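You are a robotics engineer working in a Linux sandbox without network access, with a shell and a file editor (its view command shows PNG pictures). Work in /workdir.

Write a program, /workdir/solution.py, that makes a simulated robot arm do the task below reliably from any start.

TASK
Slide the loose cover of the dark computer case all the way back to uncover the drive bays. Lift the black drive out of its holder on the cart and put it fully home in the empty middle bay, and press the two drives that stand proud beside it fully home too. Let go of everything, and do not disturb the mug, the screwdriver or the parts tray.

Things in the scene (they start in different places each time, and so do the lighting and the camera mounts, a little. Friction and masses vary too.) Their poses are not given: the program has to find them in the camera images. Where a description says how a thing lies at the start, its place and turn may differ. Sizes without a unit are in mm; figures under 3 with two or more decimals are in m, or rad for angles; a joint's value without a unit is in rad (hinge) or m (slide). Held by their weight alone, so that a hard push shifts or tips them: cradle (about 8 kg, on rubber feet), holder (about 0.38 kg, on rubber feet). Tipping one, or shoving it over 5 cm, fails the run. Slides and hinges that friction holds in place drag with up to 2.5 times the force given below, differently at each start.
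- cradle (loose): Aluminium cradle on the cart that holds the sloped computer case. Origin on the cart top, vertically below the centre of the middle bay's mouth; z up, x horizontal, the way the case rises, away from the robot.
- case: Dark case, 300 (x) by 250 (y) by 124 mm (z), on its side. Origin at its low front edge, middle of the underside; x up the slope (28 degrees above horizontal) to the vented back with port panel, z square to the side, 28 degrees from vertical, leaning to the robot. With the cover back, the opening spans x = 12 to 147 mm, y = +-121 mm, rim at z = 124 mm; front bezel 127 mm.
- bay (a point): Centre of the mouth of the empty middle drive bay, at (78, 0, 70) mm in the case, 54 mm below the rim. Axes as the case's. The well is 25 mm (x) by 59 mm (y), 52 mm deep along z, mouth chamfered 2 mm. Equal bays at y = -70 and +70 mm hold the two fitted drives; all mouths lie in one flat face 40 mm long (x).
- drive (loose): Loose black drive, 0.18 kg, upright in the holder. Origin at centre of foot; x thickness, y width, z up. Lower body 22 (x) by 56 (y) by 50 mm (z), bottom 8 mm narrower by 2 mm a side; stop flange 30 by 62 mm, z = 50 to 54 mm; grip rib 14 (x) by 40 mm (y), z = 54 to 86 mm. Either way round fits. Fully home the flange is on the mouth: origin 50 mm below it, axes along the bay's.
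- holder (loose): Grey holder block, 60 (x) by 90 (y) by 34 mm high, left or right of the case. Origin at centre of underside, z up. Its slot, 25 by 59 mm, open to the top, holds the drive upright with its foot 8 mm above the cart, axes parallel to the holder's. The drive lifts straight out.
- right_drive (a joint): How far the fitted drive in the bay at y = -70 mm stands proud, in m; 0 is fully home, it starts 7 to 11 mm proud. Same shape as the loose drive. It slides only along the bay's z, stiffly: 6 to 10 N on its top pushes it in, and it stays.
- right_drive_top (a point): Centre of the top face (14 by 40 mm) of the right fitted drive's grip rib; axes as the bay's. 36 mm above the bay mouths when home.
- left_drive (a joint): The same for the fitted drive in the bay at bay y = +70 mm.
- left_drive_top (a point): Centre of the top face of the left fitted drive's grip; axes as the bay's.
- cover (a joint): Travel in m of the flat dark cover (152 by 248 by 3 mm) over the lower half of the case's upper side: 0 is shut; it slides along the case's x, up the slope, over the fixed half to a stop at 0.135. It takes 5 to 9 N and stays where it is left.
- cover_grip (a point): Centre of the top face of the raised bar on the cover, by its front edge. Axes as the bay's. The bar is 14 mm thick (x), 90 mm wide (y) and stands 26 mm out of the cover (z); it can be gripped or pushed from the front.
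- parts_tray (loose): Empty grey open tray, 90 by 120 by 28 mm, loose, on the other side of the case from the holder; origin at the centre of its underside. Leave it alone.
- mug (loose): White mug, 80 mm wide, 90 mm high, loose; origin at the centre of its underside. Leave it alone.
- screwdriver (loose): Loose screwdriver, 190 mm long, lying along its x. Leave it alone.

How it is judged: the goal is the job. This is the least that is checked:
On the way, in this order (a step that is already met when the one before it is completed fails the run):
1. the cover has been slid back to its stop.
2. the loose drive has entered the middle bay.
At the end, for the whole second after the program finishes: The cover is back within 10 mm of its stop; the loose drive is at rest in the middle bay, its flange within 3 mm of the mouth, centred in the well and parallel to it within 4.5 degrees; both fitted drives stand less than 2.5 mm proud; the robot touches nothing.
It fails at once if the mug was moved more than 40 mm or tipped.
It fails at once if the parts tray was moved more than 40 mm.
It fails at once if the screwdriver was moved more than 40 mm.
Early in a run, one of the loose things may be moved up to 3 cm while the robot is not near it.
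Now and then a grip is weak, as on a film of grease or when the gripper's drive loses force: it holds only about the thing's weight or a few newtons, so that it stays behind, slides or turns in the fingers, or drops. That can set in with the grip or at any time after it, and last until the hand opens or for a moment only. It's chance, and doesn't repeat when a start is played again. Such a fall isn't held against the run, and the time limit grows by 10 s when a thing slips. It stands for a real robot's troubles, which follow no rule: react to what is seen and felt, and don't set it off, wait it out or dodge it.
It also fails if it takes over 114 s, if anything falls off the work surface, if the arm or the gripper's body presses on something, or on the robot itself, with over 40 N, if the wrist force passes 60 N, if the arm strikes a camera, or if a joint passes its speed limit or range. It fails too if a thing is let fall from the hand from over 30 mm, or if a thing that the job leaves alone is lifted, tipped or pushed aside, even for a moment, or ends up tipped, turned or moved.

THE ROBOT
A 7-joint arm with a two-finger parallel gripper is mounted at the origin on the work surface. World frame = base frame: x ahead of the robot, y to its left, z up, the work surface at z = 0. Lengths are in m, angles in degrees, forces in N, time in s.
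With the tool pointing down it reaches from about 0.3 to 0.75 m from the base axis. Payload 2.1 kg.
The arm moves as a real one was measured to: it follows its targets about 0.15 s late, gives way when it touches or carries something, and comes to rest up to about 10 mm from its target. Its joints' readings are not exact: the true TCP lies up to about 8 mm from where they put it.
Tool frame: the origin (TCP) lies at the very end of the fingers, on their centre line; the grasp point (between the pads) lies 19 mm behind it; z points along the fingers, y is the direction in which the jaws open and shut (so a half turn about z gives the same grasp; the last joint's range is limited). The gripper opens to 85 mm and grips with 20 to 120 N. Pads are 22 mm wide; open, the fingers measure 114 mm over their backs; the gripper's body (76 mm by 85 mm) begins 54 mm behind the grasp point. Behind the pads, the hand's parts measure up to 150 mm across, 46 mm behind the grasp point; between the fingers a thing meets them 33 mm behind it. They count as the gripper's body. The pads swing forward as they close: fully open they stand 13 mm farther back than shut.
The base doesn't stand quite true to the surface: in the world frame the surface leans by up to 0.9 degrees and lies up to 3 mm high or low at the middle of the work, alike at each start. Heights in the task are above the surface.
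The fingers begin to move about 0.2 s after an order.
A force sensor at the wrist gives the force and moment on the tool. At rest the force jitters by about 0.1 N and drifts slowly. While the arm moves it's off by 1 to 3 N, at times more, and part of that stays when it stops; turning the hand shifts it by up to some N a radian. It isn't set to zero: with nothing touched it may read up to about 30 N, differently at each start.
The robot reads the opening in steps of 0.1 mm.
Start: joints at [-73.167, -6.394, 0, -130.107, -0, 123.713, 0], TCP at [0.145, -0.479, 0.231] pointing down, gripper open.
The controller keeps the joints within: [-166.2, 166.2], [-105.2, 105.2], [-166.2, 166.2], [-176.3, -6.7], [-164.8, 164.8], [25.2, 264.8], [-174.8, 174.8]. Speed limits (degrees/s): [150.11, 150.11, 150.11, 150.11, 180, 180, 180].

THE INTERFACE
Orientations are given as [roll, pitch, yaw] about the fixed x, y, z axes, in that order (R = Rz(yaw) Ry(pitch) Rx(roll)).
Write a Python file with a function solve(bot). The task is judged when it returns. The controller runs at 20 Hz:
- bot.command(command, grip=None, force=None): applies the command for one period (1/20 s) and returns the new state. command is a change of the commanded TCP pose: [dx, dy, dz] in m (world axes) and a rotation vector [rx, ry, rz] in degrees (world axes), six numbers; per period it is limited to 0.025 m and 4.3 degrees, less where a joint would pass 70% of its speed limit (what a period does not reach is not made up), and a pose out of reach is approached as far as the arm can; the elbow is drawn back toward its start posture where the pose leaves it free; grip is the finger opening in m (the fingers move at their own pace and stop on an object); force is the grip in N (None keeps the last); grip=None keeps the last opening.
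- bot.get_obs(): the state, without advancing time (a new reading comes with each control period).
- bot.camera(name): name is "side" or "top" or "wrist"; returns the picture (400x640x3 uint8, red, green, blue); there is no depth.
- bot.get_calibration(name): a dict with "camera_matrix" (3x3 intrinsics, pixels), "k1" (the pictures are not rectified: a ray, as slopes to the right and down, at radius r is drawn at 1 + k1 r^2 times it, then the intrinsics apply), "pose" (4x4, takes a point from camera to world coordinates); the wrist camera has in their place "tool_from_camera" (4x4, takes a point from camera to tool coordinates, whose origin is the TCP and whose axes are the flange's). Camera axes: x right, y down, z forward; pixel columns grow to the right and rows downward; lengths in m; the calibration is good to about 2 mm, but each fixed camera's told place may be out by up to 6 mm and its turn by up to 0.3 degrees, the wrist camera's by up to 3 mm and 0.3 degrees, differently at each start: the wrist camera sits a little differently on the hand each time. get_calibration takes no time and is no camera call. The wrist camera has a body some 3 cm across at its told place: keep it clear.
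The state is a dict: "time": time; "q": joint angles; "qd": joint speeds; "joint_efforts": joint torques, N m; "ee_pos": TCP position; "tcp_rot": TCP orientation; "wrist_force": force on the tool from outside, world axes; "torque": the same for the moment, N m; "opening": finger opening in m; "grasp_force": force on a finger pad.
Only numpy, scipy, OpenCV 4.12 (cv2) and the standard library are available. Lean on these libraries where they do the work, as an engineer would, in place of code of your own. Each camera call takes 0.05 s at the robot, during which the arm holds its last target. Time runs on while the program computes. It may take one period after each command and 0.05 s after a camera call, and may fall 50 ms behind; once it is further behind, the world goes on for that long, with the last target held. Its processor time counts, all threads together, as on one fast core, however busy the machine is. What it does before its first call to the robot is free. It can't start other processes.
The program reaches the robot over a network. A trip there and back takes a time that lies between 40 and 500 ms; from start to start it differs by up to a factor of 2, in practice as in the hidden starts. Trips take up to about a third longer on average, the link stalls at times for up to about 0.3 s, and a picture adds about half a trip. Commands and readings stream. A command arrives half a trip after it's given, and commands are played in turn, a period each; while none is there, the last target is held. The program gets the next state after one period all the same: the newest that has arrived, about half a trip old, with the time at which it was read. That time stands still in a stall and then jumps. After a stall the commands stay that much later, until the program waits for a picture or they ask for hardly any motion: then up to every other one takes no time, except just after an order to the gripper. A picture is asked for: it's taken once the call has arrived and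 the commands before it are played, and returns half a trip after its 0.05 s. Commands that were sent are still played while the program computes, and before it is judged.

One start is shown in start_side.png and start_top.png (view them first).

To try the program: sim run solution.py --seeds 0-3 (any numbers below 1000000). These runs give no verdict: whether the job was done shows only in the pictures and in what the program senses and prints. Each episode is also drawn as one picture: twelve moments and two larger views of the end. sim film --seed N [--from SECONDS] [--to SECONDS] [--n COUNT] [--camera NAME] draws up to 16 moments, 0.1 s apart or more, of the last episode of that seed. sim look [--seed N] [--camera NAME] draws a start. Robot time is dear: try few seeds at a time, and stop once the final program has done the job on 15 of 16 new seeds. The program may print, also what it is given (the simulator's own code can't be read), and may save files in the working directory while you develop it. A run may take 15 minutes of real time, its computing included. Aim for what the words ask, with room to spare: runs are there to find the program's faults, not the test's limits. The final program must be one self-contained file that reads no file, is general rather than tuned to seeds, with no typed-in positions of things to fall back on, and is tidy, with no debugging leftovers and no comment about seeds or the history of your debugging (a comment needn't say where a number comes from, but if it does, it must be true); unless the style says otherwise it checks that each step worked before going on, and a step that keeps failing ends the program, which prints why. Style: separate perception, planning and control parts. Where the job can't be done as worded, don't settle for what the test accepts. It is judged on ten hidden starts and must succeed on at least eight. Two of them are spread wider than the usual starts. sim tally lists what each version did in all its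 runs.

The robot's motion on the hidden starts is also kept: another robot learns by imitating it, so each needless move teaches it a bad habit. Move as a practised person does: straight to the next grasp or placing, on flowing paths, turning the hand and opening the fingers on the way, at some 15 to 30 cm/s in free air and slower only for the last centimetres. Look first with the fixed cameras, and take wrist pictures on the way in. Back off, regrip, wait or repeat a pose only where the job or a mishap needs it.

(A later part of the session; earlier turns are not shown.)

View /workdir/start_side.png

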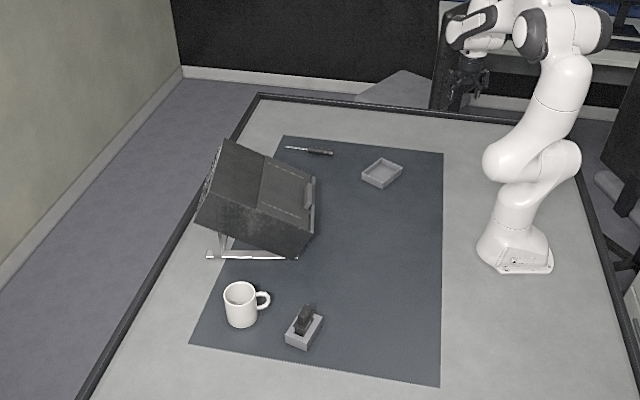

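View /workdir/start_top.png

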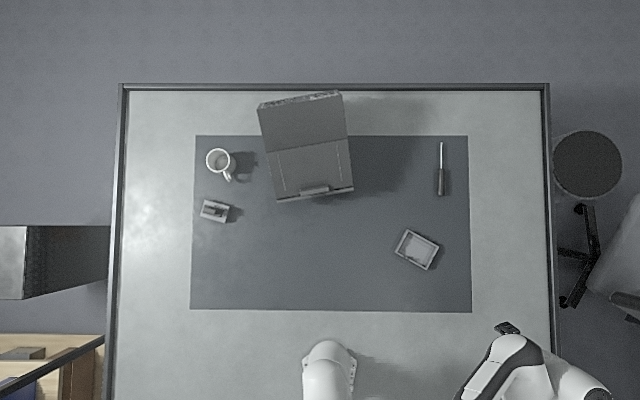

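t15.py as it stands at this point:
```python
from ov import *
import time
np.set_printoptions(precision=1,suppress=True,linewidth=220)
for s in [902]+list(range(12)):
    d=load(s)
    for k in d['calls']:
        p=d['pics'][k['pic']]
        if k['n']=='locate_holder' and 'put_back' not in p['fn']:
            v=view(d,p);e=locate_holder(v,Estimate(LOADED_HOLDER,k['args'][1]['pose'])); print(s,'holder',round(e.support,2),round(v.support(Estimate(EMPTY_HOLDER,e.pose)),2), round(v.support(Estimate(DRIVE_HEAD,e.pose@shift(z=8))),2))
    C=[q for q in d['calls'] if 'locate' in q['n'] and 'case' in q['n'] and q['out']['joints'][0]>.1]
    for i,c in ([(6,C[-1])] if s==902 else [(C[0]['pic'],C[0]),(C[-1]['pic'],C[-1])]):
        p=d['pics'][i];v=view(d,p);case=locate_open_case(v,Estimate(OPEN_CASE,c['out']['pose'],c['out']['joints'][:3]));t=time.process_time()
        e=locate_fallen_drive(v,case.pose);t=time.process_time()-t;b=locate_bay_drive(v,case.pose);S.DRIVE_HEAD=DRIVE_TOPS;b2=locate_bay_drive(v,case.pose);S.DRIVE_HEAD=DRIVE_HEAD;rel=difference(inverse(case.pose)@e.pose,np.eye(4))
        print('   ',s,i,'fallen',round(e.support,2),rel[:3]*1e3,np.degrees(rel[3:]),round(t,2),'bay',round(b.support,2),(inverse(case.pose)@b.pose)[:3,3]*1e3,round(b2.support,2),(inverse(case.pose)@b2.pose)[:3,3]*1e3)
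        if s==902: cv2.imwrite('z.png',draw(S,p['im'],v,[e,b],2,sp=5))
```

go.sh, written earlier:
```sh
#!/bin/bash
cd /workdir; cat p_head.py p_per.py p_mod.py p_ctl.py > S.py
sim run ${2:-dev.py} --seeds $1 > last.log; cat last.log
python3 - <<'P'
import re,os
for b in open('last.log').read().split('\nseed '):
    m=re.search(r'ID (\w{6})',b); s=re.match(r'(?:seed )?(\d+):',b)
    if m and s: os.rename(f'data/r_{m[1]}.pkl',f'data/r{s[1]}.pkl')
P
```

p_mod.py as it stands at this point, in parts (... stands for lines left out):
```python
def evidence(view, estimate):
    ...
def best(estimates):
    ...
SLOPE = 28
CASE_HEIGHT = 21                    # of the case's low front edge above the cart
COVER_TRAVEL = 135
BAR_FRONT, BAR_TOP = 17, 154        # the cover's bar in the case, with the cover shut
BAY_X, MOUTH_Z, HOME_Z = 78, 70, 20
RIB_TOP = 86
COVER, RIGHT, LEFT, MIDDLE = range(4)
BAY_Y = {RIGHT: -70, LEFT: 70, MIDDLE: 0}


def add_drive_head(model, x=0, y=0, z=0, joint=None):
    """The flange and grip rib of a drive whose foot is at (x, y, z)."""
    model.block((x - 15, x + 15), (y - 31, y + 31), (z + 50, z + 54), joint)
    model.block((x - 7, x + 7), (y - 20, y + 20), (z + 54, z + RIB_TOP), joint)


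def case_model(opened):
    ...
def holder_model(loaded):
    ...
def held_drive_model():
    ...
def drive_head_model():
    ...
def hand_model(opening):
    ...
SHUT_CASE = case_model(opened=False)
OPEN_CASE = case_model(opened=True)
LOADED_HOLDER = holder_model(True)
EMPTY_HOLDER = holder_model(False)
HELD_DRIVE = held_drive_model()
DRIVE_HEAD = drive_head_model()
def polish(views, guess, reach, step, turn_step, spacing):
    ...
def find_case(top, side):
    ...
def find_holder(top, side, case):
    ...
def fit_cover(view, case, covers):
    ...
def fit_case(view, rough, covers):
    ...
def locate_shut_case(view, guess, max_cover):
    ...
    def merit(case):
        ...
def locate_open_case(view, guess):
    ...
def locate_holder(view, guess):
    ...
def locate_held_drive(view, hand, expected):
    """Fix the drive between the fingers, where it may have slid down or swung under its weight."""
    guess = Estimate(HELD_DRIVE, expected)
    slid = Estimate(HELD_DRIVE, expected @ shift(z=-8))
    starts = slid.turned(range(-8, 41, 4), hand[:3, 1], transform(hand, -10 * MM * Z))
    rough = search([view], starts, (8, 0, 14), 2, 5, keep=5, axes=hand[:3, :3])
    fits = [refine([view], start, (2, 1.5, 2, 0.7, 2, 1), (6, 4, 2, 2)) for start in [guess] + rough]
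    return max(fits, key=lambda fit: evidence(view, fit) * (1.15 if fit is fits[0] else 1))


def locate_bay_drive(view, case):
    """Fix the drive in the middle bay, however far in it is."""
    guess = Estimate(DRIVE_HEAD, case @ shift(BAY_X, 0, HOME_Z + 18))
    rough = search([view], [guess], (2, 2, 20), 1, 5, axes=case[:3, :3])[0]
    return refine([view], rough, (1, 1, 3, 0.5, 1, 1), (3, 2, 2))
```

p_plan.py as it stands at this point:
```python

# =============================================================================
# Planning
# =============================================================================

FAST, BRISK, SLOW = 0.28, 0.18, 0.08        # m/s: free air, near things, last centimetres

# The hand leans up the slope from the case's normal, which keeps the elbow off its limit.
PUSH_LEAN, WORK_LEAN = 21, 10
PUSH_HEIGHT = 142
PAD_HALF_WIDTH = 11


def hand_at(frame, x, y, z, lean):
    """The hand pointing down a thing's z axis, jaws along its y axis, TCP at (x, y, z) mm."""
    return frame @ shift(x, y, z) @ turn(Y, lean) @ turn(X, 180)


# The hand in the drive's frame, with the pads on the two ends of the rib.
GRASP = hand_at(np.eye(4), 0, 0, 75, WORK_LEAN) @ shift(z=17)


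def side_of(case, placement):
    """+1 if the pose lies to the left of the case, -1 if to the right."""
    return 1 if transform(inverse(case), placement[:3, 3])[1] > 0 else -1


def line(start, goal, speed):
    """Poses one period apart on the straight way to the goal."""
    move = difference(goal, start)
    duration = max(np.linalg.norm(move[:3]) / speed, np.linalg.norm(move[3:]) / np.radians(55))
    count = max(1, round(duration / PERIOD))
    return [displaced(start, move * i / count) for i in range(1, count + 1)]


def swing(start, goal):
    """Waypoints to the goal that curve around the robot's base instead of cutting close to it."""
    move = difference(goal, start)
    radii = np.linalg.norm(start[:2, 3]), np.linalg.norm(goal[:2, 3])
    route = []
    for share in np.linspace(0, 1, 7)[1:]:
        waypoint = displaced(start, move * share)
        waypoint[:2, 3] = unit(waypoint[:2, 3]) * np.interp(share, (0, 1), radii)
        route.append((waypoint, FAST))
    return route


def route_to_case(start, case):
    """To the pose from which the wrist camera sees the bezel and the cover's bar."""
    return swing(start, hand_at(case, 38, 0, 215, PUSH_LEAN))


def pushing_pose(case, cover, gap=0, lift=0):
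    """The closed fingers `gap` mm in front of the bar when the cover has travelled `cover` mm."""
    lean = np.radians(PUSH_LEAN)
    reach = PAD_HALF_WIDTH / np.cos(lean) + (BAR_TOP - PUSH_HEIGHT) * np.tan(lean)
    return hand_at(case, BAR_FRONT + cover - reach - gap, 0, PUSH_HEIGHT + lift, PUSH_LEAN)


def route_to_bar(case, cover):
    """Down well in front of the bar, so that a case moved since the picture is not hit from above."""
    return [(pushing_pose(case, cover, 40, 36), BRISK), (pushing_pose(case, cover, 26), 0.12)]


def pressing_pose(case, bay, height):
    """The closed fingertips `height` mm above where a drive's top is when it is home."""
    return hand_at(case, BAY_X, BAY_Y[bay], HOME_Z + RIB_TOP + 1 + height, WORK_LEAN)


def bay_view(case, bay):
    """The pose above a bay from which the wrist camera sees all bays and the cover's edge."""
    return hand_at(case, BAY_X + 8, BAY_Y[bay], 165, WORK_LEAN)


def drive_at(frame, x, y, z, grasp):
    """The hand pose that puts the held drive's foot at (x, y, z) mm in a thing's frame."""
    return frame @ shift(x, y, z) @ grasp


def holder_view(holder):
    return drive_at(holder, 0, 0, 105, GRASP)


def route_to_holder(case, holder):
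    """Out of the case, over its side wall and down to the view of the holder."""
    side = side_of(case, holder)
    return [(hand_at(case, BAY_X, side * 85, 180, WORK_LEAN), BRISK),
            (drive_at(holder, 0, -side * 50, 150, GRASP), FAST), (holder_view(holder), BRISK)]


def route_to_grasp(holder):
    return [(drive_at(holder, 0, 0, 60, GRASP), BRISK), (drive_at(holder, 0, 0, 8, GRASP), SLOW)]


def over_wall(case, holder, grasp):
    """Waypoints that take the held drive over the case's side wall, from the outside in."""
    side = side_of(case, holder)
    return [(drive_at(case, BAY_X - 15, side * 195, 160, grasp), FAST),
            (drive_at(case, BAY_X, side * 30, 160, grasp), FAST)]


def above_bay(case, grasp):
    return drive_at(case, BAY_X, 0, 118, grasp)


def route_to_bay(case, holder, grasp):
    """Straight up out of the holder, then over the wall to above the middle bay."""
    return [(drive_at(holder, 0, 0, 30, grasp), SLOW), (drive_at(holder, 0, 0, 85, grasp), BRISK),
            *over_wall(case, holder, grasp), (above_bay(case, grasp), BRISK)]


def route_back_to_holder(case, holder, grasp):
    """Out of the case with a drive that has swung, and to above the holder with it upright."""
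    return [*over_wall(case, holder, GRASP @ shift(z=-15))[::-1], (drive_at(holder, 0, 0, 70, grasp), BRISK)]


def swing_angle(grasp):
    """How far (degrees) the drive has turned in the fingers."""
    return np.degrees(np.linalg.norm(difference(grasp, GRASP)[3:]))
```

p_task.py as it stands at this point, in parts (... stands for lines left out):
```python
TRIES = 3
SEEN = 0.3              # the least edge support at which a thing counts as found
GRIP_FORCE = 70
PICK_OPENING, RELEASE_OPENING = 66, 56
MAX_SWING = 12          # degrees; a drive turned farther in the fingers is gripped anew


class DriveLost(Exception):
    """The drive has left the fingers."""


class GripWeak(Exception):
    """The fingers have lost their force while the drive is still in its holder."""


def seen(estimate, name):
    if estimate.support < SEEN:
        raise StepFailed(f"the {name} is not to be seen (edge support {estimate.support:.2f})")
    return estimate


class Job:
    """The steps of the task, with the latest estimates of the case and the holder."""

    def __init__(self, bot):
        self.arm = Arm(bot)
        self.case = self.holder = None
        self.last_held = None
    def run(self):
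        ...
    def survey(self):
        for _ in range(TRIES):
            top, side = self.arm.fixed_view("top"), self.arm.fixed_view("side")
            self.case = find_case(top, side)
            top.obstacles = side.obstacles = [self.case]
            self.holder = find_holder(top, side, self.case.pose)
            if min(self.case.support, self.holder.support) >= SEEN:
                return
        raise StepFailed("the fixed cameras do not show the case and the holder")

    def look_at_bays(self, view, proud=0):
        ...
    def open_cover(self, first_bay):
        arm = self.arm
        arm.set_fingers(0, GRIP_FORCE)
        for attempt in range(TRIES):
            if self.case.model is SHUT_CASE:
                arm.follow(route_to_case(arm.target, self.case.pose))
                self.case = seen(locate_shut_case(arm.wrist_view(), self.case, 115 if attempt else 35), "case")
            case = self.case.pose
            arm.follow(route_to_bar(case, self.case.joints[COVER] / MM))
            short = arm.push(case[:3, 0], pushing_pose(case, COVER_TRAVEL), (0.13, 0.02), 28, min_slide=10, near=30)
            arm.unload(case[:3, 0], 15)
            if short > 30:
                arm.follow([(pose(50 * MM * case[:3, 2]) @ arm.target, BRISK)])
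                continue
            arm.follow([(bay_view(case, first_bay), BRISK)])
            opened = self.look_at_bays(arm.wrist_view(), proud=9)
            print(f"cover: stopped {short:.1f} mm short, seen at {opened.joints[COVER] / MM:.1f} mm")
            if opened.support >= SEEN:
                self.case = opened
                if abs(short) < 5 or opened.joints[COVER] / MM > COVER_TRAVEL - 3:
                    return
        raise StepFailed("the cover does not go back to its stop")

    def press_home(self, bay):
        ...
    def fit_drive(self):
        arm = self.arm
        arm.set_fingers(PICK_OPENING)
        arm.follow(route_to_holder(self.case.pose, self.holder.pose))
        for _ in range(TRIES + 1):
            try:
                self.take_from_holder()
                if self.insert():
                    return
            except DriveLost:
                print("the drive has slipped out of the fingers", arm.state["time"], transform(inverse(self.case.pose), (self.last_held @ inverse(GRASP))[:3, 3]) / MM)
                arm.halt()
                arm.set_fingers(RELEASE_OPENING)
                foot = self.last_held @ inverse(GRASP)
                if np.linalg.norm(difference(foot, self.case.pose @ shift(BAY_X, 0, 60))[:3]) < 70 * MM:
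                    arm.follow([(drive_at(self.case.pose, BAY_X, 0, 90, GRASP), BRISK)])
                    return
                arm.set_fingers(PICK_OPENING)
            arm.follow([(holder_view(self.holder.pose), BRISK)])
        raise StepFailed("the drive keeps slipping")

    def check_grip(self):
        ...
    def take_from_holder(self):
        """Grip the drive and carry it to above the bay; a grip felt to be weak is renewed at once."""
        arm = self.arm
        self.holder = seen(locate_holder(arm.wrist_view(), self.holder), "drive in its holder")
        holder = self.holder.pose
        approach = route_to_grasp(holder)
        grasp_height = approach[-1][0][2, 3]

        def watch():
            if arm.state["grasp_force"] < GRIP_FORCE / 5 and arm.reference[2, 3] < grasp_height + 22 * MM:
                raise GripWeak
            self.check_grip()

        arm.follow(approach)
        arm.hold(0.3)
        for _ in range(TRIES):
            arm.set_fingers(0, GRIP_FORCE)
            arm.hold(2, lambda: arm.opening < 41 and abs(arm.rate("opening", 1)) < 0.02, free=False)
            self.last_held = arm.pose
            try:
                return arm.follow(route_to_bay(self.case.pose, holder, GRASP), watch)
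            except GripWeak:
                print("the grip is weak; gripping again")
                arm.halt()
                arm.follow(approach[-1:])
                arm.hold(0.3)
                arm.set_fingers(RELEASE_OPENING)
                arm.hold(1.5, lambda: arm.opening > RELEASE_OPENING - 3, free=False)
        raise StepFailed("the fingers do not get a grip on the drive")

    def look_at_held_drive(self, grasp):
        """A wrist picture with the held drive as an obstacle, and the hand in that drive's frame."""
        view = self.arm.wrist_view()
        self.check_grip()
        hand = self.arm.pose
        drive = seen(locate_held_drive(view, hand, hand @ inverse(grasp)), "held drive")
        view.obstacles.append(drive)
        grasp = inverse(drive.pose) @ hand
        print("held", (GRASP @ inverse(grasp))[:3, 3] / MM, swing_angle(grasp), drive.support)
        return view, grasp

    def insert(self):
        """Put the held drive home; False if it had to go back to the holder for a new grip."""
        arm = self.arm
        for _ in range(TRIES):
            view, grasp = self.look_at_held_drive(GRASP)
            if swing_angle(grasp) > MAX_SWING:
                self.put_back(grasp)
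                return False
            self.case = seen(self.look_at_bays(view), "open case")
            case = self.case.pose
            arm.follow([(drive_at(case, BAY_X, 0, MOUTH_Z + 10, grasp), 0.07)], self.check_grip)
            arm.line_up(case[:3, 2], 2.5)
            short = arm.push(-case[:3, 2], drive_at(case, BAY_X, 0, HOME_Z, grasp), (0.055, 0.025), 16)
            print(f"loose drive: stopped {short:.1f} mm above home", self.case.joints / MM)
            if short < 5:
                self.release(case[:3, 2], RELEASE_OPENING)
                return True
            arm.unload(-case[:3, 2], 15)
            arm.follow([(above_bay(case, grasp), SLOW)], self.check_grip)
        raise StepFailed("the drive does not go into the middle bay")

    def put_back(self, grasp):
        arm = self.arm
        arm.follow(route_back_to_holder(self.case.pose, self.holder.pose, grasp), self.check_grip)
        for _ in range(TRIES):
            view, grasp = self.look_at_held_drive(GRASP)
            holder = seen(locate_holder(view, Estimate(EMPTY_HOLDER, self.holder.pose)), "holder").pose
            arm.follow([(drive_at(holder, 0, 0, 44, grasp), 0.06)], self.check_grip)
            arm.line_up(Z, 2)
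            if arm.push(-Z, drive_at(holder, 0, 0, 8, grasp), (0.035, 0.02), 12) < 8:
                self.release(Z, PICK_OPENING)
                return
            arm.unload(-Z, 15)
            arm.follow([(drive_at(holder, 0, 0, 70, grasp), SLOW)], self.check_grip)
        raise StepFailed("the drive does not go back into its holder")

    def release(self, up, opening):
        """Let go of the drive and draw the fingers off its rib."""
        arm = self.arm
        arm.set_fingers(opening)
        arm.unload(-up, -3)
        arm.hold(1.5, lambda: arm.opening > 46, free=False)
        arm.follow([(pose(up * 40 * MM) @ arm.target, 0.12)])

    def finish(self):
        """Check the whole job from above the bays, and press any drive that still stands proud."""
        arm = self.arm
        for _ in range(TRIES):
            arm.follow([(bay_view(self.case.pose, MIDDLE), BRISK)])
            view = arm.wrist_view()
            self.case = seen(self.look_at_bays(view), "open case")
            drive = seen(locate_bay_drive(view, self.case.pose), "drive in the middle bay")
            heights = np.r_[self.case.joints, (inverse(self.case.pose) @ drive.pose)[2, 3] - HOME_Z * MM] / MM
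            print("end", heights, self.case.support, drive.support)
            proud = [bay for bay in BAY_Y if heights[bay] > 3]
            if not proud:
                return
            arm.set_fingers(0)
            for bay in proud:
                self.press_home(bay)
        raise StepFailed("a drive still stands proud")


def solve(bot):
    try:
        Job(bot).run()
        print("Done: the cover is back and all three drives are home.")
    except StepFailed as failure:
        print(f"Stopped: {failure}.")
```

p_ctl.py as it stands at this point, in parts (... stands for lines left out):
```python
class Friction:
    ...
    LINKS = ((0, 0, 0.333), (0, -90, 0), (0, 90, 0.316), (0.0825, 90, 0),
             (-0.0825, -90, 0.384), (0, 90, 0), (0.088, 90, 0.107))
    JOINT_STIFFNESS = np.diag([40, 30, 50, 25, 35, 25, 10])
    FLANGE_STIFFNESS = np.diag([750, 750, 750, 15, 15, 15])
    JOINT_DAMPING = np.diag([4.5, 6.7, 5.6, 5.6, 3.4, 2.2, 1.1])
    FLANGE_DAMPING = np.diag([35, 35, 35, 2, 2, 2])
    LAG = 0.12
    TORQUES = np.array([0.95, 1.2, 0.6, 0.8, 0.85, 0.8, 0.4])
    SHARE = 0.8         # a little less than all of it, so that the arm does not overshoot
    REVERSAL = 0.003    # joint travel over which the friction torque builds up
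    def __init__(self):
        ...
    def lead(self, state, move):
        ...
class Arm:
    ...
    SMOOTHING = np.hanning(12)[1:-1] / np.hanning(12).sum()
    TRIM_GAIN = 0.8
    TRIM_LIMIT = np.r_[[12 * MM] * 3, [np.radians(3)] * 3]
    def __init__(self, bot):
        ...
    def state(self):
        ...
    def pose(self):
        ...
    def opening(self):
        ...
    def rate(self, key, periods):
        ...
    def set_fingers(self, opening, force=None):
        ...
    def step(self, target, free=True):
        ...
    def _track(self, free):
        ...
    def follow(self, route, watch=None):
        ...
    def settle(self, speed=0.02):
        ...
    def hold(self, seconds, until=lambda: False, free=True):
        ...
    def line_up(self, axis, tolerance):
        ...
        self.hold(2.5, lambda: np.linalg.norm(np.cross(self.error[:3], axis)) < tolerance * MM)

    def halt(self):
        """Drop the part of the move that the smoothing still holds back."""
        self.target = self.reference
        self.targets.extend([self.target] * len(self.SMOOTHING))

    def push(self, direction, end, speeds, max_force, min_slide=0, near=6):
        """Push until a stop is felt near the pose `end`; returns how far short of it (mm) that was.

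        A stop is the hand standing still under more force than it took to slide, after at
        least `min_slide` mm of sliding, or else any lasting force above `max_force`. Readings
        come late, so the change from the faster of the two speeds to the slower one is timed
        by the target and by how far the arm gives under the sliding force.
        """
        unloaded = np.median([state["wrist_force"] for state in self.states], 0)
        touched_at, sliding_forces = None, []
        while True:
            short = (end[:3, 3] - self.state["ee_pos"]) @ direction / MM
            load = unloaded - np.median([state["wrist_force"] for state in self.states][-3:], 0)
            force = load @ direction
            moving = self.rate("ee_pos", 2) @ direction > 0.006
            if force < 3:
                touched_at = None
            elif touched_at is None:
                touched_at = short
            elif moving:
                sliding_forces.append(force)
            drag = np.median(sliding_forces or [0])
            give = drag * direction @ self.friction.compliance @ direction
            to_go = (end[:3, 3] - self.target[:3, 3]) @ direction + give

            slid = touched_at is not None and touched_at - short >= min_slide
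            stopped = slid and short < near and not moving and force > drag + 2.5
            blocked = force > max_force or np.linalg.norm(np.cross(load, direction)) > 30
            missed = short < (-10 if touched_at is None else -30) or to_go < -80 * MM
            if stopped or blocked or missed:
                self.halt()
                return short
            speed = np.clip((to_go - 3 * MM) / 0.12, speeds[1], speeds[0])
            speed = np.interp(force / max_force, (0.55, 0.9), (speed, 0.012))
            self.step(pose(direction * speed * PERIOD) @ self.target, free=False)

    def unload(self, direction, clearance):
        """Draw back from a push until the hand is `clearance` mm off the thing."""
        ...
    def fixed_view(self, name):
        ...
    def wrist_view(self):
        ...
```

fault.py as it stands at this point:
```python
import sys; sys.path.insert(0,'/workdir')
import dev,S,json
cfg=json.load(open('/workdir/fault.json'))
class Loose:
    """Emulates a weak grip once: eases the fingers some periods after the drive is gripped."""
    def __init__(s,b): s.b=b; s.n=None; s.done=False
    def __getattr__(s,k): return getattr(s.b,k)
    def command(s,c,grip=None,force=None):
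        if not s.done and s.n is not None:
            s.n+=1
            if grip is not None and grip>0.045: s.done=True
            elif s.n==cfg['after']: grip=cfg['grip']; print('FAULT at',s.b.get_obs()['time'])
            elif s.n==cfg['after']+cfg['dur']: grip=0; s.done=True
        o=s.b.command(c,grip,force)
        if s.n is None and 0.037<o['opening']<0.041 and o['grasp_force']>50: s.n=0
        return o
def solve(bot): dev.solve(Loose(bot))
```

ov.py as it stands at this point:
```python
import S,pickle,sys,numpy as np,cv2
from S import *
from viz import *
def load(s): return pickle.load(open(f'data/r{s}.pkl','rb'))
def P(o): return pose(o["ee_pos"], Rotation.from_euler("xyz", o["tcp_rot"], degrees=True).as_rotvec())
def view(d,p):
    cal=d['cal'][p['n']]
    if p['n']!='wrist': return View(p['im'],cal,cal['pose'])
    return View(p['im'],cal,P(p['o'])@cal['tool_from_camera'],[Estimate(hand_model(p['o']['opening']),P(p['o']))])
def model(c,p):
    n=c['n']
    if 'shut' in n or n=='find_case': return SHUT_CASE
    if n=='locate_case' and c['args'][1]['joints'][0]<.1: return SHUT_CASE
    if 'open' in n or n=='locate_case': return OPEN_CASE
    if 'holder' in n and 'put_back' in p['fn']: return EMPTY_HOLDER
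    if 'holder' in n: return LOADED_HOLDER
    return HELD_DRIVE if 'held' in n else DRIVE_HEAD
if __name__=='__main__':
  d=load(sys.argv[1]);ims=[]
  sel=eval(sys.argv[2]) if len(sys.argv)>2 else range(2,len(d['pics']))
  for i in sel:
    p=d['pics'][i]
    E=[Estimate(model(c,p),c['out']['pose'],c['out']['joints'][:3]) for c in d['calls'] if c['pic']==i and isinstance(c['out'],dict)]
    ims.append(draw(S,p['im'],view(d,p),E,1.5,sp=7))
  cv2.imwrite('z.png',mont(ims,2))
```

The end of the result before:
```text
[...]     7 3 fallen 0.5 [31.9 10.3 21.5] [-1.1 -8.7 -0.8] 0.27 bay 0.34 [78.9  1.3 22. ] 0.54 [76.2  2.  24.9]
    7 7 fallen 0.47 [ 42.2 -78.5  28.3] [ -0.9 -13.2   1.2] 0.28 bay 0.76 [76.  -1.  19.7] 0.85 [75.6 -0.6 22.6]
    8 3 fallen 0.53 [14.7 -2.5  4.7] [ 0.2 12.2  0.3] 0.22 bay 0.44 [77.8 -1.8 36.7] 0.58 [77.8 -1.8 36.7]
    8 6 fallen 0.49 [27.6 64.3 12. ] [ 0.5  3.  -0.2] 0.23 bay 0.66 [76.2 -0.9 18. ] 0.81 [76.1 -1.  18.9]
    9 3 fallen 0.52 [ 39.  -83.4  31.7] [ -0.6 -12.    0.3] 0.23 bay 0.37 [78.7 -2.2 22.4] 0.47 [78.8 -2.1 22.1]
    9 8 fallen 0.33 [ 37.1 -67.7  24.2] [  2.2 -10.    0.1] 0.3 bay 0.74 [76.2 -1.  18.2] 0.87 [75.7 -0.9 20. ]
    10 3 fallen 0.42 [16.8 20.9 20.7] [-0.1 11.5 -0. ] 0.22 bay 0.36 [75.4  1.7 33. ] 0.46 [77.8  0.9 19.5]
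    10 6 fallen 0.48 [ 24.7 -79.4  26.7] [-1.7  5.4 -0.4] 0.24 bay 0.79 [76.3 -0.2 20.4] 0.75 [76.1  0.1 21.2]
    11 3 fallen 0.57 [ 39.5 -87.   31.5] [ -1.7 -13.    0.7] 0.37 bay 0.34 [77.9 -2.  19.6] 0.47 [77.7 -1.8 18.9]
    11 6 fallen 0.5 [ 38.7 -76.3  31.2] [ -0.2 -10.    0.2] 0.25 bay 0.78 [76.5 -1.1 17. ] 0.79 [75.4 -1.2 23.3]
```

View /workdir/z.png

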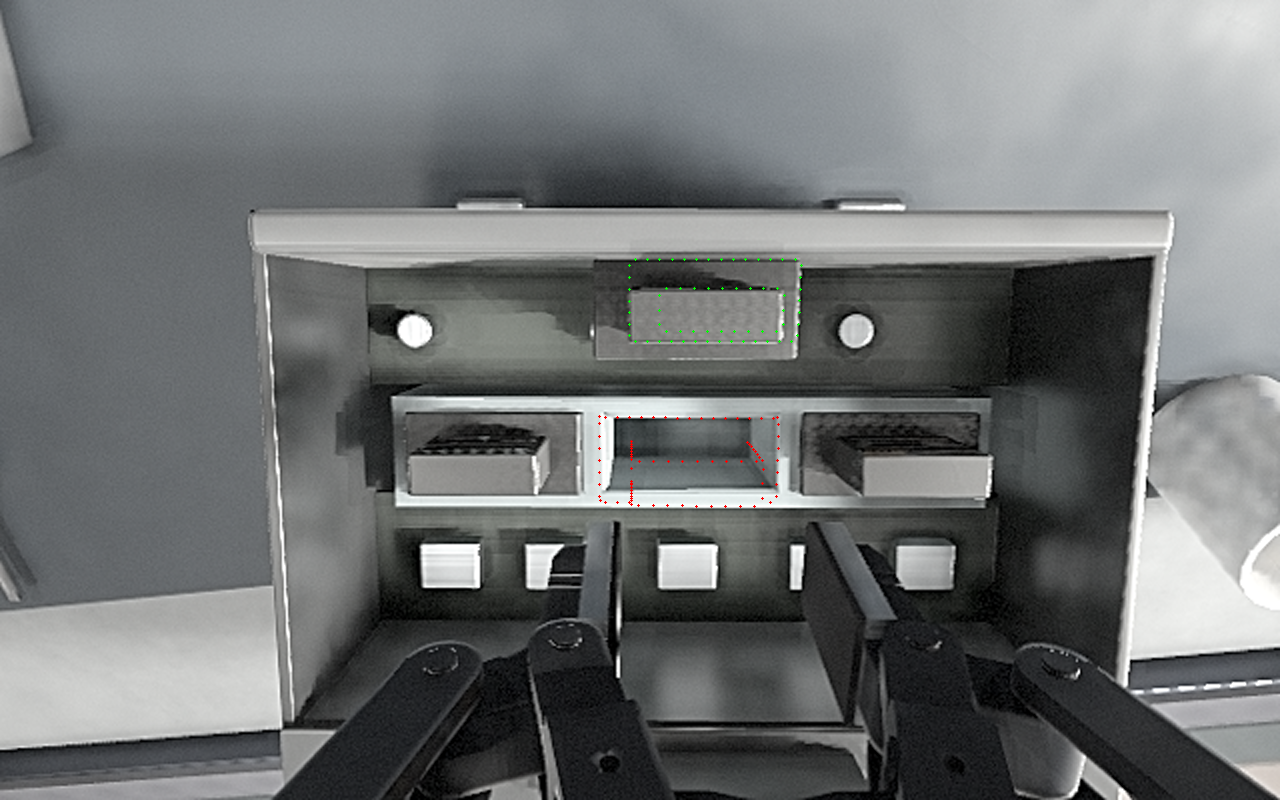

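```bash
cd /workdir && cat > t16.py <<'E'
from ov import *
np.set_printoptions(precision=1,suppress=True,linewidth=220)
d=load(902);c=[q for q in d['calls'] if 'open' in q['n']][-1];p=d['pics'][6];v=view(d,p)
case=locate_open_case(v,Estimate(OPEN_CASE,c['out']['pose'],c['out']['joints'][:3])).pose
starts=[Estimate(DRIVE_TOPS,case@shift(28,0,85)@turn(Y,a)@shift(z=-52)) for a in range(-40,21,5)]
R=[refine([v],r,(3,3,3,5,5,5),(6,5,4,3,2,2)) for r in search([v],starts,(8,20,40),2,8,keep=6,axes=case[:3,:3])]
for e in R:
    rel=difference(inverse(case)@e.pose,np.eye(4));print(round(e.support,2),rel[:3]*1e3,np.degrees(rel[3:]),(inverse(case)@e.pose@shift(z=52))[:3,3]*1e3)
a=draw(S,p['im'],v,[best(R)],2,sp=5)
t=cv2.cvtColor(cv2.resize(d['pics'][-2]['im'][120:270,220:380],None,fx=5,fy=5,interpolation=cv2.INTER_CUBIC),cv2.COLOR_RGB2BGR)
s=cv2.cvtColor(cv2.resize(d['pics'][-1]['im'][130:280,200:360],None,fx=5,fy=5,interpolation=cv2.INTER_CUBIC),cv2.COLOR_RGB2BGR)
cv2.imwrite('z.png',np.hstack([a[:750,300:1100],t,s]))
E
python3 t16.py
```

View /workdir/z.png

```text
0.79 [24.6 -1.4 49.4] [0.4 2.9 0.3] [ 27.2  -1.8 101.4]
0.78 [25.6 -0.9 46.4] [0.5 2.3 0.2] [27.7 -1.3 98.4]
0.78 [24.6 -1.8 51.3] [0.5 2.8 0.3] [ 27.1  -2.2 103.3]
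0.6 [38.7 -1.1 47.1] [ 0.3 -6.7 -0.5] [32.7 -1.4 98.7]
0.68 [63.2  8.8  9. ] [ -0.3 -33.9   0.3] [34.2  9.  52.2]
0.63 [47.  -1.8 51.2] [  0.4 -12.3  -1.7] [ 35.9  -2.  102. ]
```

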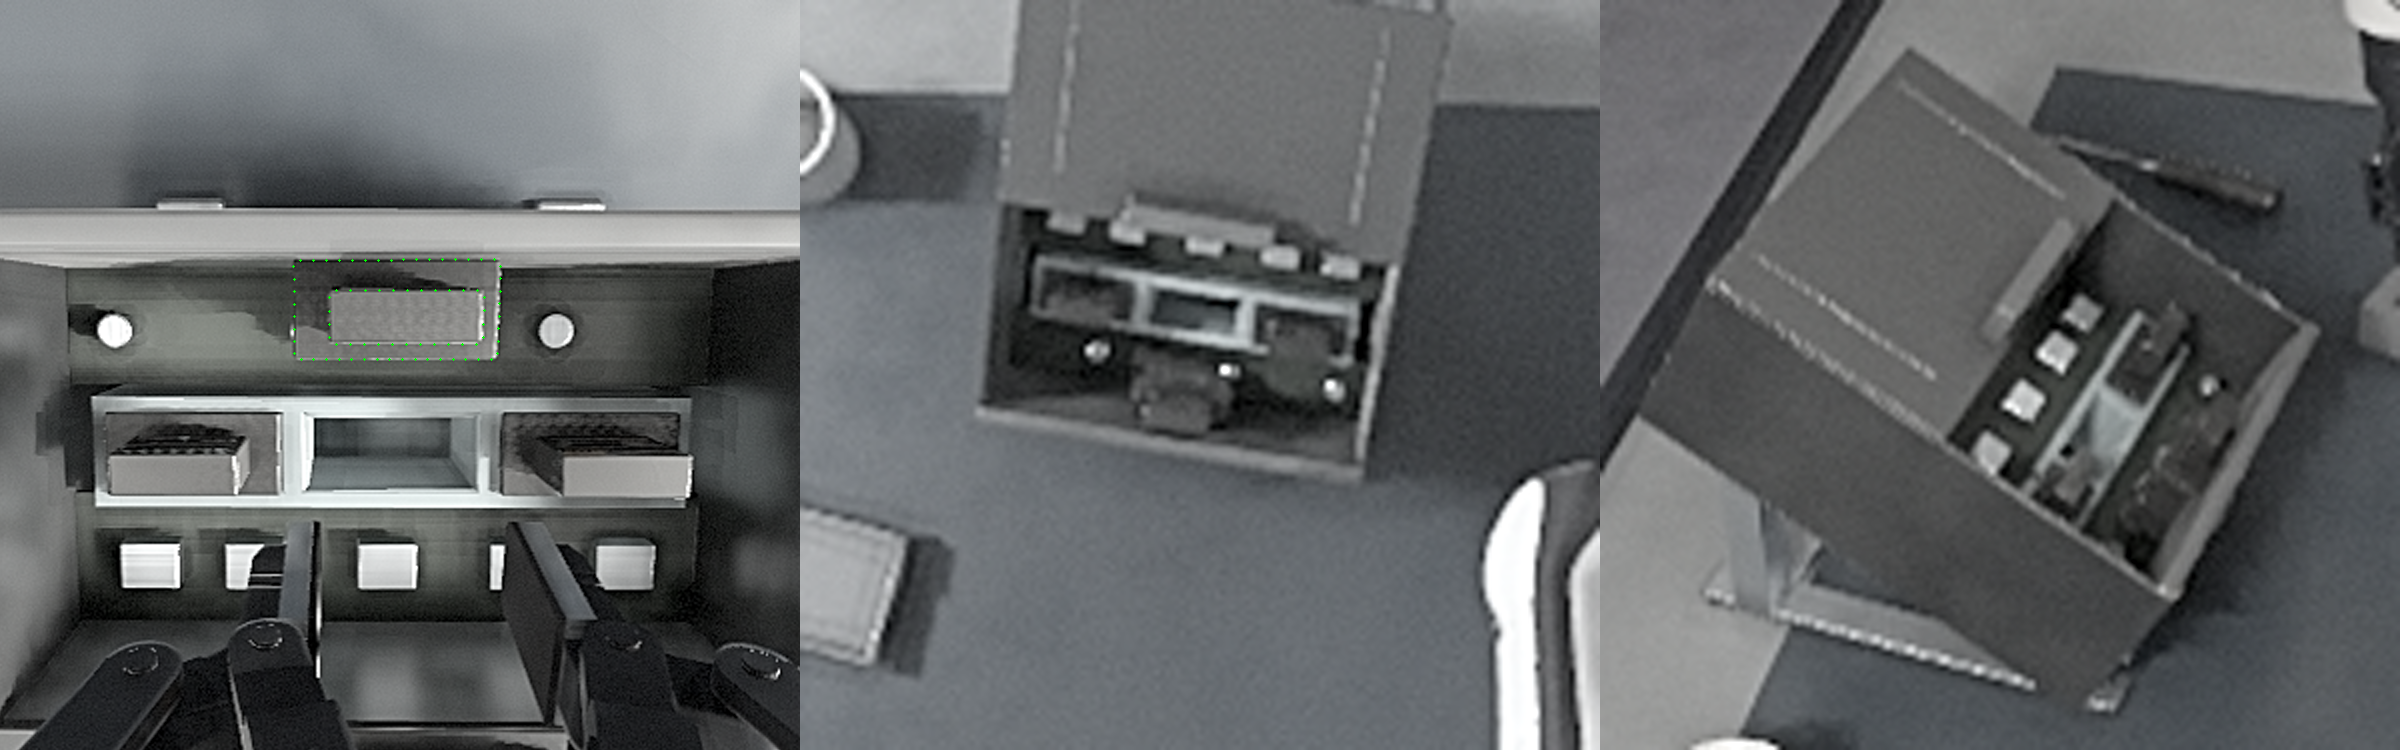

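```bash
cd /workdir && python3 - <<'E'
def sub(f,a,b):
    s=open(f).read(); assert s.count(a)==1,(f,a,s.count(a)); open(f,'w').write(s.replace(a,b))
sub('p_mod.py','''    flanges = [case @ shift(28, 0, 68) @ turn(Y, pitch) @ turn(Z, yaw)
               for pitch, yaw in itertools.product(range(-20, 11, 5), (-4, 0, 4))]''','''    flanges = [case @ shift(28, 0, 97) @ turn(Y, pitch) @ turn(X, roll)
               for pitch, roll in itertools.product(range(-12, 7, 6), range(-12, 13, 6))]''')
sub('p_mod.py','range(-8, 41, 4)','range(-16, 41, 4)')
s=open('p_plan.py').read()
a=s.index("def holder_view"); b=s.index("def swing_angle")
s=s[:a]+'''def holder_view(holder):
    return drive_at(holder, 0, 0, 105, GRASP)


def route_out_of_case(case, holder):
    """Over the case's side wall, toward the view of the holder."""
    side = side_of(case, holder)
    return [(hand_at(case, BAY_X, side * 85, 180, WORK_LEAN), BRISK),
            (drive_at(holder, 0, -side * 50, 150, GRASP), FAST)]


def route_to_grasp(drive):
    return [(drive_at(drive, 0, 0, 52, GRASP), BRISK), (drive @ GRASP, SLOW)]


def over_wall(case, holder, grasp):
    """Waypoints that take the held drive over the case's side wall, from the outside in."""
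    side = side_of(case, holder)
    return [(drive_at(case, BAY_X - 15, side * 195, 160, grasp), FAST),
            (drive_at(case, BAY_X, side * 30, 160, grasp), FAST)]


def above_bay(case, grasp):
    return drive_at(case, BAY_X, 0, 118, grasp)


def route_from_holder(case, holder):
    """Straight up out of the holder, then over the wall to above the middle bay."""
    return [(drive_at(holder, 0, 0, 30, GRASP), SLOW), (drive_at(holder, 0, 0, 85, GRASP), BRISK),
            *over_wall(case, holder, GRASP), (above_bay(case, GRASP), BRISK)]


def route_back_to_holder(case, holder, grasp):
    """Out of the case with a drive that has swung, and to above the holder with it upright."""
    way_out = over_wall(case, holder, GRASP @ shift(z=-15))[::-1]
    return [*way_out, (drive_at(holder, 0, 0, 70, grasp), BRISK)]


def clear_of_bezel(case, drive):
    """The pose to grip a fallen drive for: its own, turned about the rib if it leans to the bezel."""
    pitch = np.degrees(np.arcsin(drive[:3, 2] @ case[:3, 0]))
    return drive @ shift(z=70) @ turn(Y, -min(pitch, 0)) @ shift(z=-70)


def route_from_pocket(case, drive):
    """Up out of the pocket in front of the bays, and to above the middle bay."""
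    x, y, z = transform(inverse(case), drive[:3, 3]) / MM
    return [(drive_at(case, x + 6, y, z + 25, GRASP), SLOW), (drive_at(case, x + 12, y, 125, GRASP), BRISK),
            (above_bay(case, GRASP), BRISK)]


'''+s[b:]
open('p_plan.py','w').write(s)
E
cat > p_task.py <<'E'

# =============================================================================
# The job
# =============================================================================

TRIES = 3
GRIP_FORCE = 70
PICK_OPENING, RELEASE_OPENING = 66, 56
MAX_SWING = 12          # degrees; a drive turned farther in the fingers is gripped anew


class DriveLost(Exception):
    """The drive has left the fingers."""


class GripWeak(Exception):
    """The fingers have lost their force before the drive was lifted clear."""


def seen(estimate, name):
    if estimate.support < SEEN:
        raise StepFailed(f"the {name} is not to be seen (edge support {estimate.support:.2f})")
    return estimate


class Job:
    """The steps of the task, with the latest estimates of the case and the holder."""

    def __init__(self, bot):
        self.arm = Arm(bot)
        self.case = self.holder = None
        self.last_held = None

    def run(self):
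        self.survey()
        # The drive farther from the holder goes first, so that the hand ends on the holder's side.
        bays = (RIGHT, LEFT) if side_of(self.case.pose, self.holder.pose) > 0 else (LEFT, RIGHT)
        self.open_cover(bays[0])
        for bay in bays:
            self.press_home(bay)
        self.fit_drive()
        self.finish()

    # ---- Looking ------------------------------------------------------------

    def survey(self):
        for _ in range(TRIES):
            top, side = self.arm.fixed_view("top"), self.arm.fixed_view("side")
            self.case = find_case(top, side)
            top.obstacles = side.obstacles = [self.case]
            self.holder = find_holder(top, side, self.case.pose)
            if min(self.case.support, self.holder.support) >= SEEN:
                return
        raise StepFailed("the fixed cameras do not show the case and the holder")

    def open_case_in(self, view, proud=0):
        joints = np.array([COVER_TRAVEL, proud, proud]) * MM
        return locate_open_case(view, Estimate(OPEN_CASE, self.case.pose, joints))

    def look_from_above(self, bay):
        """Update the open case from a wrist picture taken above a bay, and return the picture."""
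        self.arm.follow([(bay_view(self.case.pose, bay), BRISK)])
        view = self.arm.wrist_view()
        self.case = seen(self.open_case_in(view), "open case")
        return view

    def look_at_held_drive(self):
        """A wrist picture with the held drive as an obstacle, and the hand in that drive's frame."""
        view = self.arm.wrist_view()
        self.check_grip()
        hand = self.arm.pose
        drive = seen(locate_held_drive(view, hand, hand @ inverse(GRASP)), "held drive")
        view.obstacles.append(drive)
        return view, inverse(drive.pose) @ hand

    # ---- The cover and the fitted drives ------------------------------------

    def open_cover(self, first_bay):
        """Push the cover's bar from the front with closed fingers until the stop is felt."""
        arm = self.arm
        arm.set_fingers(0, GRIP_FORCE)
        for attempt in range(TRIES):
            if self.case.model is SHUT_CASE:
                arm.follow(route_to_case(arm.target, self.case.pose))
                max_cover = 115 if attempt else 35
                self.case = seen(locate_shut_case(arm.wrist_view(), self.case, max_cover), "case")
            case = self.case.pose
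            arm.follow(route_to_bar(case, self.case.joints[COVER] / MM))
            short = arm.push(case[:3, 0], pushing_pose(case, COVER_TRAVEL), (0.13, 0.02), 28,
                             min_slide=10, near=30)
            arm.unload(case[:3, 0], 15)
            if short > 30:
                print(f"Cover: blocked {short:.0f} mm before its stop.")
                arm.follow([(pose(50 * MM * case[:3, 2]) @ arm.target, BRISK)])
                continue
            arm.follow([(bay_view(case, first_bay), BRISK)])
            opened = self.open_case_in(arm.wrist_view(), proud=9)
            if opened.support >= SEEN:
                self.case, travel = opened, opened.joints[COVER] / MM
                print(f"Cover: felt to stop at {COVER_TRAVEL - short:.0f} mm, seen at {travel:.0f} mm.")
                if abs(short) < 5 or travel > COVER_TRAVEL - 3:
                    return
        raise StepFailed("the cover does not go back to its stop")

    def press_home(self, bay, proud=11):
        """Press on the rib of a drive that stands at most `proud` mm out, until it is felt to stop."""
        arm = self.arm
        for attempt in range(TRIES):
            if attempt:
                self.look_from_above(bay)
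            case = self.case.pose
            arm.follow([(pressing_pose(case, bay, proud + 29), BRISK),
                        (pressing_pose(case, bay, proud + 5), SLOW)])
            short = arm.push(-case[:3, 2], pressing_pose(case, bay, 0), (0.045, 0.025), 31,
                             min_slide=0 if bay == MIDDLE else 4)
            arm.unload(-case[:3, 2], 40)
            print(f"{BAY_NAMES[bay].capitalize()} drive: felt to stop {short:+.1f} mm from home.")
            if -7 < short < 5.5:
                return
        raise StepFailed(f"the {BAY_NAMES[bay]} drive does not go home")

    # ---- The loose drive ----------------------------------------------------

    def fit_drive(self):
        """Take the loose drive to its bay; after a slip, take it again from where it is."""
        self.arm.set_fingers(PICK_OPENING)
        self.arm.follow(route_out_of_case(self.case.pose, self.holder.pose))
        in_case = False
        for _ in range(TRIES + 1):
            try:
                if in_case:
                    drive, in_bay = self.find_slipped_drive()
                    if in_bay:
                        return self.press_home(MIDDLE, max(self.height_above_home(drive), 0) + 3)
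                    self.take_from_pocket(drive.pose)
                else:
                    self.take_from_holder()
                if self.insert():
                    return
                in_case = False
            except DriveLost:
                print("The drive has slipped out of the fingers.")
                self.arm.halt()
                in_case = abs(transform(inverse(self.case.pose), self.last_held[:3, 3])[1]) < 125 * MM
        raise StepFailed("the drive keeps slipping")

    def check_grip(self):
        if self.arm.opening < 34:
            raise DriveLost
        self.last_held = self.arm.pose

    def height_above_home(self, drive):
        return transform(inverse(self.case.pose), drive.pose[:3, 3])[2] / MM - HOME_Z

    def take_from_holder(self):
        arm = self.arm
        arm.set_fingers(PICK_OPENING)
        arm.follow([(holder_view(self.holder.pose), BRISK)])
        view = arm.wrist_view()
        self.holder = seen(locate_holder(view, self.holder), "holder")
        holder = self.holder.pose
        if not holds_drive(view, holder):
            raise StepFailed("the drive is not in its holder")
        self.take(holder @ shift(z=SLOT_FLOOR), route_from_holder(self.case.pose, holder))

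    def find_slipped_drive(self):
        """The drive that slipped over the case, and whether it went into its bay."""
        self.arm.follow([(pose(30 * MM * self.case.pose[:3, 2]) @ self.arm.target, BRISK)])
        view = self.look_from_above(MIDDLE)
        in_bay = locate_bay_drive(view, self.case.pose)
        drive = best([in_bay, locate_fallen_drive(view, self.case.pose)])
        if drive.support < 2 * SEEN:
            raise StepFailed("the drive has fallen where it cannot be gripped")
        return drive, drive is in_bay

    def take_from_pocket(self, drive):
        arm = self.arm
        drive = clear_of_bezel(self.case.pose, drive)
        arm.set_fingers(RELEASE_OPENING)
        arm.follow(route_to_grasp(drive)[:1])
        arm.hold(1.5, lambda: arm.opening > RELEASE_OPENING - 3)
        self.take(drive, route_from_pocket(self.case.pose, drive))

    def take(self, drive, route):
        """Grip the drive and carry it along the route; a grip felt to be weak is renewed at once."""
        arm = self.arm
        approach = route_to_grasp(drive)

        def watch():
            self.check_grip()
            lifted = np.linalg.norm(difference(arm.reference, drive @ GRASP)[:3])
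            if arm.state["grasp_force"] < GRIP_FORCE / 5 and lifted < 22 * MM:
                raise GripWeak

        arm.follow(approach)
        arm.hold(0.3)
        for _ in range(TRIES):
            arm.set_fingers(0, GRIP_FORCE)
            arm.hold(2, lambda: arm.opening < 41 and abs(arm.rate("opening", 1)) < 0.02, free=False)
            self.last_held = arm.pose
            try:
                return arm.follow(route, watch)
            except GripWeak:
                print("The grip is weak; gripping again.")
                arm.halt()
                arm.follow(approach[-1:])
                arm.hold(0.3)
                arm.set_fingers(RELEASE_OPENING)
                arm.hold(1.5, lambda: arm.opening > RELEASE_OPENING - 3, free=False)
        raise StepFailed("the fingers do not get a grip on the drive")

    def insert(self):
        """Put the held drive home; False if it had to go back to the holder for a new grip."""
        arm = self.arm
        for _ in range(TRIES):
            view, grasp = self.look_at_held_drive()
            if swing_angle(grasp) > MAX_SWING:
                print(f"The drive has turned {swing_angle(grasp):.0f} degrees in the fingers.")
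                self.put_back(grasp)
                return False
            self.case = seen(self.open_case_in(view), "open case")
            case = self.case.pose
            arm.follow([(drive_at(case, BAY_X, 0, MOUTH_Z + 10, grasp), 0.07)], self.check_grip)
            arm.line_up(case[:3, 2], 2.5)
            short = arm.push(-case[:3, 2], drive_at(case, BAY_X, 0, HOME_Z, grasp), (0.055, 0.025), 16,
                             watch=self.check_grip)
            print(f"Loose drive: felt to stop {short:+.1f} mm from home.")
            if short < 5:
                self.release(case[:3, 2], RELEASE_OPENING)
                return True
            arm.unload(-case[:3, 2], 15)
            arm.follow([(above_bay(case, grasp), SLOW)], self.check_grip)
        raise StepFailed("the drive does not go into the middle bay")

    def put_back(self, grasp):
        """Stand a drive that has swung in the fingers in its holder again."""
        arm = self.arm
        arm.follow(route_back_to_holder(self.case.pose, self.holder.pose, grasp), self.check_grip)
        for _ in range(TRIES):
            view, grasp = self.look_at_held_drive()
            holder = seen(locate_holder(view, Estimate(EMPTY_HOLDER, self.holder.pose)), "holder").pose
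            arm.follow([(drive_at(holder, 0, 0, 44, grasp), 0.06)], self.check_grip)
            arm.line_up(Z, 2)
            if arm.push(-Z, drive_at(holder, 0, 0, SLOT_FLOOR, grasp), (0.035, 0.02), 12) < 8:
                self.release(Z, PICK_OPENING)
                return
            arm.unload(-Z, 15)
            arm.follow([(drive_at(holder, 0, 0, 70, grasp), SLOW)], self.check_grip)
        raise StepFailed("the drive does not go back into its holder")

    def release(self, up, opening):
        """Let go of the drive and draw the fingers off its rib."""
        arm = self.arm
        arm.set_fingers(opening)
        arm.unload(-up, -3)
        arm.hold(1.5, lambda: arm.opening > 46, free=False)
        arm.follow([(pose(up * 40 * MM) @ arm.target, 0.12)])

    def finish(self):
        """Check the whole job from above the bays, and press any drive that still stands proud."""
        for _ in range(TRIES):
            view = self.look_from_above(MIDDLE)
            drive = seen(locate_bay_drive(view, self.case.pose), "drive in the middle bay")
            cover, right, left = self.case.joints / MM
            heights = {RIGHT: right, MIDDLE: self.height_above_home(drive), LEFT: left}
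            print(f"Seen at the end: cover at {cover:.0f} mm; drives",
                  ", ".join(f"{height:+.1f}" for height in heights.values()), "mm from home.")
            proud = [bay for bay, height in heights.items() if height > 3]
            if not proud:
                return
            self.arm.set_fingers(0)
            self.arm.hold(1.5, lambda: self.arm.opening < 20)
            for bay in proud:
                self.press_home(bay, heights[bay] + 3)
        raise StepFailed("a drive still stands proud")


def solve(bot):
    try:
        Job(bot).run()
        print("Done: the cover is back and all three drives are home.")
    except StepFailed as failure:
        print(f"Stopped: {failure}.")
E
python3 - <<'E'
def sub(f,a,b):
    s=open(f).read(); assert s.count(a)==1,(f,a,s.count(a)); open(f,'w').write(s.replace(a,b))
sub('/workdir/p_ctl.py','min_slide=0, near=6):','min_slide=0, near=6, watch=None):')
sub('/workdir/p_ctl.py','''            self.step(pose(direction * speed * PERIOD) @ self.target, free=False)
''','''            self.step(pose(direction * speed * PERIOD) @ self.target, free=False)
            if watch:
                watch()
''')
sub('/workdir/p_mod.py','BAY_Y = {RIGHT: -70, LEFT: 70, MIDDLE: 0}\n','BAY_Y = {RIGHT: -70, LEFT: 70, MIDDLE: 0}\nBAY_NAMES = {RIGHT: "right", LEFT: "left", MIDDLE: "middle"}\n')
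sub('/workdir/fault.py',"            elif s.n==cfg['after']+cfg['dur']: grip=0; s.done=True","            elif s.n==cfg['after']+cfg['dur'] or (s.n>cfg['after']+8 and s.b.get_obs()['grasp_force']<0.3): grip=0; s.done=True")
sub('/workdir/ov.py',"    return HELD_DRIVE","    if 'fallen' in n: return DRIVE_TOPS\n    return HELD_DRIVE")
E
cd /workdir; cat p_head.py p_per.py p_mod.py p_plan.py p_ctl.py p_task.py > S.py; python3 t15.py | grep -v holder | cut -c1-90 | head -8;  echo '{"after":48,"grip":0.04001,"dur":1000}' > fault.json; cp data/r3.pkl data/keep_r3.pkl; ./go.sh 3 fault.py
```

```text
    902 6 fallen 0.8 [24.7 -1.7 50.4] [0.4 2.7 0.2] 0.31 bay 0.39 [78.9 -1.5 22.2] 0.58 [7
    0 3 fallen 0.48 [25.1 73.6 30.3] [-9.8  4.   0.1] 0.27 bay 0.35 [77.8  1.4 29.1] 0.52 
    0 6 fallen 0.56 [ 23.5 -77.6  32.2] [-0.7  6.1 -0.1] 0.35 bay 0.67 [75.5 -1.6 19.9] 0.
    1 3 fallen 0.43 [37.6  6.5 39.8] [  0.2 -13.8  -0.5] 0.26 bay 0.52 [77.7  1.1 19.4] 0.
    1 6 fallen 0.47 [ 23.7 -13.5  35.1] [-11.5   5.6  -0. ] 0.29 bay 0.61 [76.6  0.3 17.3]
    2 3 fallen 0.47 [23.7 20.1 68.1] [-1.7  7.8 -0.2] 0.26 bay 0.33 [75.3 -0.3 38.6] 0.47 
    2 6 fallen 0.52 [ 28.4 -75.4  60.4] [-12.4   3.7   0.8] 0.29 bay 0.75 [76.9  1.5 16. ]
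    3 3 fallen 0.54 [25.6 61.8 31.5] [-6.9  4.3  0. ] 0.28 bay 0.42 [80.1  0.9 20.8] 0.61 
seed 3: ran (37.13 s, 0.97 s of it while the program computed)
  peaks (forces smoothed over 0.04 s; joint_speed as a share of its limit): {'wrist_N': 36.7, 'joint_speed': 0.29}
  printed:
    Cover: felt to stop at 137 mm, seen at 135 mm.
    Left drive: felt to stop -1.5 mm from home.
    Right drive: felt to stop -3.0 mm from home.
    FAULT at 23.7667
    Loose drive: felt to stop +39.9 mm from home.
    Loose drive: felt to stop +0.7 mm from home.
    Seen at the end: cover at 137 mm; drives -0.3, -1.3, -1.7 mm from home.
    Done: the cover is back and all three drives are home.
    sup case:0.80/0.50 holder:0.50/0.33 shut_case:0.78/0.38 open_case:0.77/0.22 holder:0.63/0.31 held_drive:0.72/0.16 open_case:0.75/0.30 held_drive:0.76/0.16 open_case:0.80/0.26 open_case:0.79/0.21 bay_drive:0.76/0.02
    moved [array([25.4, -7.5,  3.6]), array([-0.7,  2.3,  1.7]), array([3.6, 4.4, 8.4]), array([ 1.8, -2.4, -1.8]), array([-3.5,  1.9,  2.5]), array([ 1.7,  0.1, -0.7])]
    ID 18e569
seed 3 drawn, picture: /workdir/pics/film_37_3.png
1 run
```

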